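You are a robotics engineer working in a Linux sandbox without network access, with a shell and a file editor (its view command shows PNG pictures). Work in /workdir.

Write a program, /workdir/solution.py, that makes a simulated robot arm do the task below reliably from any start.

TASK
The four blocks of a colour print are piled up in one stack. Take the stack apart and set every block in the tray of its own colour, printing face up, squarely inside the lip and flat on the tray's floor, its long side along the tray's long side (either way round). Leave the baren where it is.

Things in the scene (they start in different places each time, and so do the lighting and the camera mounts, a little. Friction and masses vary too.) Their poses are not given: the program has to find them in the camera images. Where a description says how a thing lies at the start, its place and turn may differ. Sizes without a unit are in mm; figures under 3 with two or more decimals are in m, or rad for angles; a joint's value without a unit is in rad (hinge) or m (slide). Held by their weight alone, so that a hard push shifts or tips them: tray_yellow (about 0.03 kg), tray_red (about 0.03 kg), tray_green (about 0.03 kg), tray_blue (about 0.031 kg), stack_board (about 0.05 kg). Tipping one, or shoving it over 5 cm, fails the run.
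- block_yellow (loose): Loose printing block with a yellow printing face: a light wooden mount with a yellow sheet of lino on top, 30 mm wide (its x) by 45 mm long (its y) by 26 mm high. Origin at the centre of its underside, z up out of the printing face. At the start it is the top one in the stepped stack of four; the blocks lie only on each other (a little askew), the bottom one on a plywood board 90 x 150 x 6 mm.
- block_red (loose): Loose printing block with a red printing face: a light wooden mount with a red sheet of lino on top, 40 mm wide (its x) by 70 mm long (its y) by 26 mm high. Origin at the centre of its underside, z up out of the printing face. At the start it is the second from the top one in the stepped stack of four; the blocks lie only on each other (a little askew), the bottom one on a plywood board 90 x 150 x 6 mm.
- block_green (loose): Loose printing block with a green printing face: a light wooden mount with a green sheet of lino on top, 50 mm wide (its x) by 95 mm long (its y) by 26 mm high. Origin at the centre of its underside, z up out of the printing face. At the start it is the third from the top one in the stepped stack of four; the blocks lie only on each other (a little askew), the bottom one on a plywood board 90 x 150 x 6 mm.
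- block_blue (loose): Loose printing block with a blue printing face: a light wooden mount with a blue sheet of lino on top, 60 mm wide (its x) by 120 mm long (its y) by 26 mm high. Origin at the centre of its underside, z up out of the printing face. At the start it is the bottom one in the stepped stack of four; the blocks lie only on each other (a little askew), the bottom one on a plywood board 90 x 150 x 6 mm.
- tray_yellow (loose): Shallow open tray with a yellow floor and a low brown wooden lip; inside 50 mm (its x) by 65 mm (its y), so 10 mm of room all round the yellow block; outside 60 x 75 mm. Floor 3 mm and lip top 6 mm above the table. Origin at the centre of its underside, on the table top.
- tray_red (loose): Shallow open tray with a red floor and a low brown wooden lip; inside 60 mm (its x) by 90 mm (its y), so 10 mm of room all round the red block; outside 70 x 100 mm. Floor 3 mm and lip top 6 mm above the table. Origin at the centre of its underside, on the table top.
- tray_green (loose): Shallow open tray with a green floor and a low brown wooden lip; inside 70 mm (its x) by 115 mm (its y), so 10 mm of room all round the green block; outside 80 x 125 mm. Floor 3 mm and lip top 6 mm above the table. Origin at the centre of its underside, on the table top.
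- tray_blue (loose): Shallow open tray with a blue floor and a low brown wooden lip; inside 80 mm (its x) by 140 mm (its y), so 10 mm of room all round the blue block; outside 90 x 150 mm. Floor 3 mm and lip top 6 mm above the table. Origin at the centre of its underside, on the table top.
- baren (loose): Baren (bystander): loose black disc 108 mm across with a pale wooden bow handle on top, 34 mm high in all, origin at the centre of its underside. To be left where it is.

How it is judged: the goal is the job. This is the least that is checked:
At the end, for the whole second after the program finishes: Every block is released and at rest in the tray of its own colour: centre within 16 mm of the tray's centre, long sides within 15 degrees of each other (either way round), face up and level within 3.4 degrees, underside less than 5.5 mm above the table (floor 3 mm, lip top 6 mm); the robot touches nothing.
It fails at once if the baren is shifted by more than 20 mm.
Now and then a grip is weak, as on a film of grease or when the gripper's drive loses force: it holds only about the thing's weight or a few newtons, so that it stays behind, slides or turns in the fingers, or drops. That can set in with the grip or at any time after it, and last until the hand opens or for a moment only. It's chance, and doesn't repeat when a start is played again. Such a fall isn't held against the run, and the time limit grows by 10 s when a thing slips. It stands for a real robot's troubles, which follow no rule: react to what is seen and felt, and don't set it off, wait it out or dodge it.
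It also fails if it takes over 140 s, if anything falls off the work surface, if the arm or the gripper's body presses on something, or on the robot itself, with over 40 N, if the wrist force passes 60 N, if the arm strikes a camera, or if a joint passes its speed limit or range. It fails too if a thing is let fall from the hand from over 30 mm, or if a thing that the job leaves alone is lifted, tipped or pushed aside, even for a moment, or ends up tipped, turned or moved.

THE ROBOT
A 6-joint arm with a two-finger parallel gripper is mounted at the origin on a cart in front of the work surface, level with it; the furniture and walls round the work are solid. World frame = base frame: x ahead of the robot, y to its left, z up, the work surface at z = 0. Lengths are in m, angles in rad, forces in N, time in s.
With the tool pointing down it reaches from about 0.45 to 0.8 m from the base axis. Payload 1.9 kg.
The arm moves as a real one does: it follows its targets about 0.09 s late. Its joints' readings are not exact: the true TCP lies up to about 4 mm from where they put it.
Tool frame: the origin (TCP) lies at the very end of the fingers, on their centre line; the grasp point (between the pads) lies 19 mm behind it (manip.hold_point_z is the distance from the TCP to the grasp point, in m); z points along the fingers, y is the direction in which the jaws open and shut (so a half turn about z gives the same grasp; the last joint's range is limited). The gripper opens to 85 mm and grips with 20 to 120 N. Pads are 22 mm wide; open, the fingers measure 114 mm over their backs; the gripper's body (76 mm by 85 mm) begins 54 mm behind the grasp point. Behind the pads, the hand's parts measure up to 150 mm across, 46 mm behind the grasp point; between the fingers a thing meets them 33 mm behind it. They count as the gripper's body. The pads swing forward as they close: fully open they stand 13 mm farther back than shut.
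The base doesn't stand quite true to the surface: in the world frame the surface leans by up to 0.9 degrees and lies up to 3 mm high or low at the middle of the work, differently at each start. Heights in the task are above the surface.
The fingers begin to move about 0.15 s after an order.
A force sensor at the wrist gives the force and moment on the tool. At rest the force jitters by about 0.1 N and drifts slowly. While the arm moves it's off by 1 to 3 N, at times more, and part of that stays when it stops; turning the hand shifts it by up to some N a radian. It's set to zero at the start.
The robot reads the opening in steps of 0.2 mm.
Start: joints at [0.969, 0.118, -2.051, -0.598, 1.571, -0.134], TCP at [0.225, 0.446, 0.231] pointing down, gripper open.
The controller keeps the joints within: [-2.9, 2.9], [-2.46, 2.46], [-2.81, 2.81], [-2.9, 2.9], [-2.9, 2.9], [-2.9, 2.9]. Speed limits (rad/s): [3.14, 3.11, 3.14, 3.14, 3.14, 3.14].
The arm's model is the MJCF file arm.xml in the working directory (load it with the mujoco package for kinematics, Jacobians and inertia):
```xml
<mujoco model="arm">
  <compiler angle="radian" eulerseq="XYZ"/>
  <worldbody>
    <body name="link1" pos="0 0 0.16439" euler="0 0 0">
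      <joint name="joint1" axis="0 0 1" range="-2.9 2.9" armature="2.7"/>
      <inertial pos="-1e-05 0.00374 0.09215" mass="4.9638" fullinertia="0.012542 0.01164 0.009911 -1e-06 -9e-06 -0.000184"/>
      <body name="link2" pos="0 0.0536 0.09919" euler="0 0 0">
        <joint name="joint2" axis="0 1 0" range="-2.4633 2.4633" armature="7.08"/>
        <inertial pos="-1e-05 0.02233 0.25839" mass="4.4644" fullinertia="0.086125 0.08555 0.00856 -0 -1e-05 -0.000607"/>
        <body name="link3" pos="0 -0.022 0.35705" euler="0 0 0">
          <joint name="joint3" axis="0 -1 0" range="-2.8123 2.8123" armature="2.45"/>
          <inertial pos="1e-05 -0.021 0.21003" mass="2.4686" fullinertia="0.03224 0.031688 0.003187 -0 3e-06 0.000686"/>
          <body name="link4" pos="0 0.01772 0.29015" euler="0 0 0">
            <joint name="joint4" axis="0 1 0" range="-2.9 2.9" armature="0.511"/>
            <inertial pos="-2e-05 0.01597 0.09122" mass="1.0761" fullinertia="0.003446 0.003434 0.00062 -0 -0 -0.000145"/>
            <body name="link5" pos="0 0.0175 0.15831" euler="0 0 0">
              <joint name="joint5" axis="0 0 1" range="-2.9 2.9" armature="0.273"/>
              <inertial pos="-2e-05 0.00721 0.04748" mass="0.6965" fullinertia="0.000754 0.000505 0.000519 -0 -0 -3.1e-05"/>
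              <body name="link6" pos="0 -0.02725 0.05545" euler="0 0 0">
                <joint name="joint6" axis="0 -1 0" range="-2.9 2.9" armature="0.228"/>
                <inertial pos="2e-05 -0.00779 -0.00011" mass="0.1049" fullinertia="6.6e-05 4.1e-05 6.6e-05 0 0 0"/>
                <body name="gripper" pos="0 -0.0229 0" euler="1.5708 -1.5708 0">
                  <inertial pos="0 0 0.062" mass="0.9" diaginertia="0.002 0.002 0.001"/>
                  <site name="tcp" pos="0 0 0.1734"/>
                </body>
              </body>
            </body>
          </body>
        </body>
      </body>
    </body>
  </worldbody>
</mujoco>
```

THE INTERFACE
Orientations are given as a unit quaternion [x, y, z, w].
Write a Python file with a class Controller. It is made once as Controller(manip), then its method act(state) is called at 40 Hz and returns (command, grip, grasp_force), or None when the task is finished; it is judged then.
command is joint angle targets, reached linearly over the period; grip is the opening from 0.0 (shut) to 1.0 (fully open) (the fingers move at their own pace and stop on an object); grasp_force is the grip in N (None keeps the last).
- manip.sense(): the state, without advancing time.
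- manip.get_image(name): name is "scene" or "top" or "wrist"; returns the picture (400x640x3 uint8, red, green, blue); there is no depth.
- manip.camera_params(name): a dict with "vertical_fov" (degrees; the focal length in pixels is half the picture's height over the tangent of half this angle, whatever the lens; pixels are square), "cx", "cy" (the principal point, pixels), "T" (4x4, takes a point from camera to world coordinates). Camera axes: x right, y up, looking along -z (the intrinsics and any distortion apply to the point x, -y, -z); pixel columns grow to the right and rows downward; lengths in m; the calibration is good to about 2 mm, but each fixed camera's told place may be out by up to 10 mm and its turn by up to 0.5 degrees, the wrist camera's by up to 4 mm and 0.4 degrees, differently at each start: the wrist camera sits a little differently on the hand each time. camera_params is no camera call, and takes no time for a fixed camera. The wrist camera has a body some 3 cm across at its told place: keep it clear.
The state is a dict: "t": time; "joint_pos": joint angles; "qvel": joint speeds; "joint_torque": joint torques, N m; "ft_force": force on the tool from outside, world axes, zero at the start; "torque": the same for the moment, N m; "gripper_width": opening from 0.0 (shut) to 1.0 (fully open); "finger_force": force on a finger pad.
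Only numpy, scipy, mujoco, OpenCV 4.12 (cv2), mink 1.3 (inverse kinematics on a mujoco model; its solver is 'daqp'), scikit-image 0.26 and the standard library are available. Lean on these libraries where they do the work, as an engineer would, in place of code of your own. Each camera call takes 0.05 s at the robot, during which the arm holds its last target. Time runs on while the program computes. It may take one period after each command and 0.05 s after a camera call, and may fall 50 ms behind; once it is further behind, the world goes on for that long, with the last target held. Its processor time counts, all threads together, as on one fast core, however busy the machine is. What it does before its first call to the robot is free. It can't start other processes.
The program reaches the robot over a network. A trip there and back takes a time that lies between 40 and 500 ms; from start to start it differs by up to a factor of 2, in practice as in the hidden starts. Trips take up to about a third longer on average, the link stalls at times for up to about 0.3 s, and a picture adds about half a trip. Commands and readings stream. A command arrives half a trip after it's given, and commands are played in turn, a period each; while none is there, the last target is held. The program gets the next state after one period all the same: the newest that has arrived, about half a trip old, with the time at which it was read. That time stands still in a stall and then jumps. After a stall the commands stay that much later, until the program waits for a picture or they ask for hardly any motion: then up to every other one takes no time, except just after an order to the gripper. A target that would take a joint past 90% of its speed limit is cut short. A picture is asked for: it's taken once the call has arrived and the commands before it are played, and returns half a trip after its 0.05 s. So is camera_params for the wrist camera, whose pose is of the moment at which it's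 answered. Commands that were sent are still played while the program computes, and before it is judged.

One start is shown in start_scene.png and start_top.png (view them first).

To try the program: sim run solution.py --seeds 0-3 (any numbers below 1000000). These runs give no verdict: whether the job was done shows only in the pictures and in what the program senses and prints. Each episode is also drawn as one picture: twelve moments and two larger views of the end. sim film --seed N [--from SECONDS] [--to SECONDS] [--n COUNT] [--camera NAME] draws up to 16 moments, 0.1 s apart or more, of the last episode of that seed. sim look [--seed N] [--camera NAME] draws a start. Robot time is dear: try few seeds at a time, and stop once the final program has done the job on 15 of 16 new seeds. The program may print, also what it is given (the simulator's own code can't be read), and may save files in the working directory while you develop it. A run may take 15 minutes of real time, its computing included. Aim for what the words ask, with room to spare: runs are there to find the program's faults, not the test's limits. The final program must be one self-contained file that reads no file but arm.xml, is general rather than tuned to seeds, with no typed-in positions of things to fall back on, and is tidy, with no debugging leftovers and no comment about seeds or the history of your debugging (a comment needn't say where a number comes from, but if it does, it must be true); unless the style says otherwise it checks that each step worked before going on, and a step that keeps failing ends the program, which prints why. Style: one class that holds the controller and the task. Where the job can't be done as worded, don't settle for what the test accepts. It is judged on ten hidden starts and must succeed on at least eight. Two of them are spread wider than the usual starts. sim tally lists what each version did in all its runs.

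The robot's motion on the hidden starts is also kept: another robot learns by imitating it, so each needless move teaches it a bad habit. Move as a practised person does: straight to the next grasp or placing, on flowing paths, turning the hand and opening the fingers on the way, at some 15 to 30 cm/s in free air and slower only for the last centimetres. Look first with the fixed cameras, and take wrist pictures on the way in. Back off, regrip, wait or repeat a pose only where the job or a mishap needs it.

View /workdir/start_scene.png

View /workdir/start_top.png

```bash
cd /workdir; ls -la; cat arm.xml; sim --help; sim run --help; sim look --help; nproc; python -V
```

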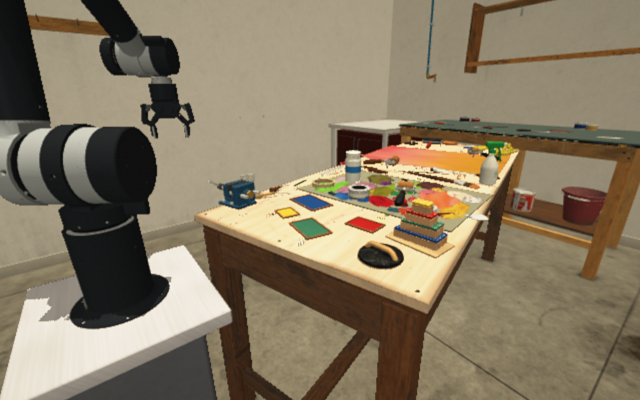

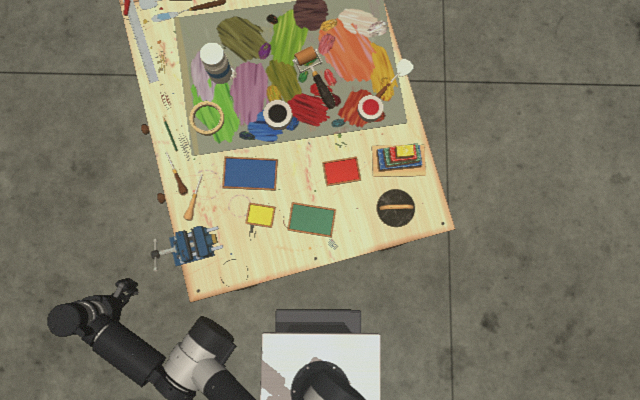

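```text
total 760
drwxr-xr-x  3 agent agent   4096 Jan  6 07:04 .
drwxr-xr-x 23 root  root    4096 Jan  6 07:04 ..
-rw-r--r--  1 agent agent   2075 Jan  1  1970 arm.xml
drwxr-xr-x  2 agent agent   4096 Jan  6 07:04 pics
-rw-r--r--  1 agent agent 320935 Jan  1  1970 start_scene.png
-rw-r--r--  1 agent agent 437575 Jan  1  1970 start_top.png
<mujoco model="arm">
  <compiler angle="radian" eulerseq="XYZ"/>
  <worldbody>
    <body name="link1" pos="0 0 0.16439" euler="0 0 0">
      <joint name="joint1" axis="0 0 1" range="-2.9 2.9" armature="2.7"/>
      <inertial pos="-1e-05 0.00374 0.09215" mass="4.9638" fullinertia="0.012542 0.01164 0.009911 -1e-06 -9e-06 -0.000184"/>
      <body name="link2" pos="0 0.0536 0.09919" euler="0 0 0">
        <joint name="joint2" axis="0 1 0" range="-2.4633 2.4633" armature="7.08"/>
        <inertial pos="-1e-05 0.02233 0.25839" mass="4.4644" fullinertia="0.086125 0.08555 0.00856 -0 -1e-05 -0.000607"/>
        <body name="link3" pos="0 -0.022 0.35705" euler="0 0 0">
          <joint name="joint3" axis="0 -1 0" range="-2.8123 2.8123" armature="2.45"/>
          <inertial pos="1e-05 -0.021 0.21003" mass="2.4686" fullinertia="0.03224 0.031688 0.003187 -0 3e-06 0.000686"/>
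          <body name="link4" pos="0 0.01772 0.29015" euler="0 0 0">
            <joint name="joint4" axis="0 1 0" range="-2.9 2.9" armature="0.511"/>
            <inertial pos="-2e-05 0.01597 0.09122" mass="1.0761" fullinertia="0.003446 0.003434 0.00062 -0 -0 -0.000145"/>
            <body name="link5" pos="0 0.0175 0.15831" euler="0 0 0">
              <joint name="joint5" axis="0 0 1" range="-2.9 2.9" armature="0.273"/>
              <inertial pos="-2e-05 0.00721 0.04748" mass="0.6965" fullinertia="0.000754 0.000505 0.000519 -0 -0 -3.1e-05"/>
              <body name="link6" pos="0 -0.02725 0.05545" euler="0 0 0">
                <joint name="joint6" axis="0 -1 0" range="-2.9 2.9" armature="0.228"/>
                <inertial pos="2e-05 -0.00779 -0.00011" mass="0.1049" fullinertia="6.6e-05 4.1e-05 6.6e-05 0 0 0"/>
                <body name="gripper" pos="0 -0.0229 0" euler="1.5708 -1.5708 0">
                  <inertial pos="0 0 0.062" mass="0.9" diaginertia="0.002 0.002 0.001"/>
                  <site name="tcp" pos="0 0 0.1734"/>
                </body>
              </body>
            </body>
          </body>
        </body>
      </body>
    </body>
  </worldbody>
</mujoco>usage: sim [-h] {run,look,film,tally} ...

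positional arguments:
  {run,look,film,tally}

options:
  -h, --help            show this help message and exit
usage: sim run [-h] [--seeds SEEDS] [--film] program

positional arguments:
  program

options:
  -h, --help     show this help message and exit
  --seeds SEEDS
  --film
usage: sim look [-h] [--seed SEED] [--camera CAMERA]

options:
  -h, --help       show this help message and exit
  --seed SEED
  --camera CAMERA
4
Python 3.13.15
```

```bash
cd /workdir; for s in 1 2 3 4 5 6; do sim look --seed $s --camera top; done; sim look --seed 1 --camera wrist;  sim look --seed 1 --camera scene; ls -la pics .
```

```text
picture: /workdir/pics/look_1.png
picture: /workdir/pics/look_2.png
picture: /workdir/pics/look_3.png
picture: /workdir/pics/look_4.png
picture: /workdir/pics/look_5.png
picture: /workdir/pics/look_6.png
picture: /workdir/pics/look_7.png
picture: /workdir/pics/look_8.png
.:
total 760
drwxr-xr-x  3 agent agent   4096 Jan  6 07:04 .
drwxr-xr-x 23 root  root    4096 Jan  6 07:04 ..
-rw-r--r--  1 agent agent   2075 Jan  1  1970 arm.xml
drwxr-xr-x  2 agent agent   4096 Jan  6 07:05 pics
-rw-r--r--  1 agent agent 320935 Jan  1  1970 start_scene.png
-rw-r--r--  1 agent agent 437575 Jan  1  1970 start_top.png

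pics:
total 3252
drwxr-xr-x 2 agent agent   4096 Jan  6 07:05 .
drwxr-xr-x 3 agent agent   4096 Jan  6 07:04 ..
-rw-r--r-- 1 agent agent 442094 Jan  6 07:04 look_1.png
-rw-r--r-- 1 agent agent 446182 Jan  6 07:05 look_2.png
-rw-r--r-- 1 agent agent 444580 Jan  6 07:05 look_3.png
-rw-r--r-- 1 agent agent 442317 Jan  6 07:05 look_4.png
-rw-r--r-- 1 agent agent 444972 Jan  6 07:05 look_5.png
-rw-r--r-- 1 agent agent 437808 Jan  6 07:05 look_6.png
-rw-r--r-- 1 agent agent 333558 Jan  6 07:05 look_7.png
-rw-r--r-- 1 agent agent 320473 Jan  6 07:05 look_8.png
```

```bash
cd /workdir; python -c "
import cv2,numpy as np
I=[cv2.imread(f'pics/look_{i}.png') for i in range(1,9)]
print(I[0].shape)
cv2.imwrite('m.png',np.vstack([np.hstack(I[i:i+2]) for i in range(0,8,2)]))"
```

View /workdir/m.png

```text
(400, 640, 3)
```

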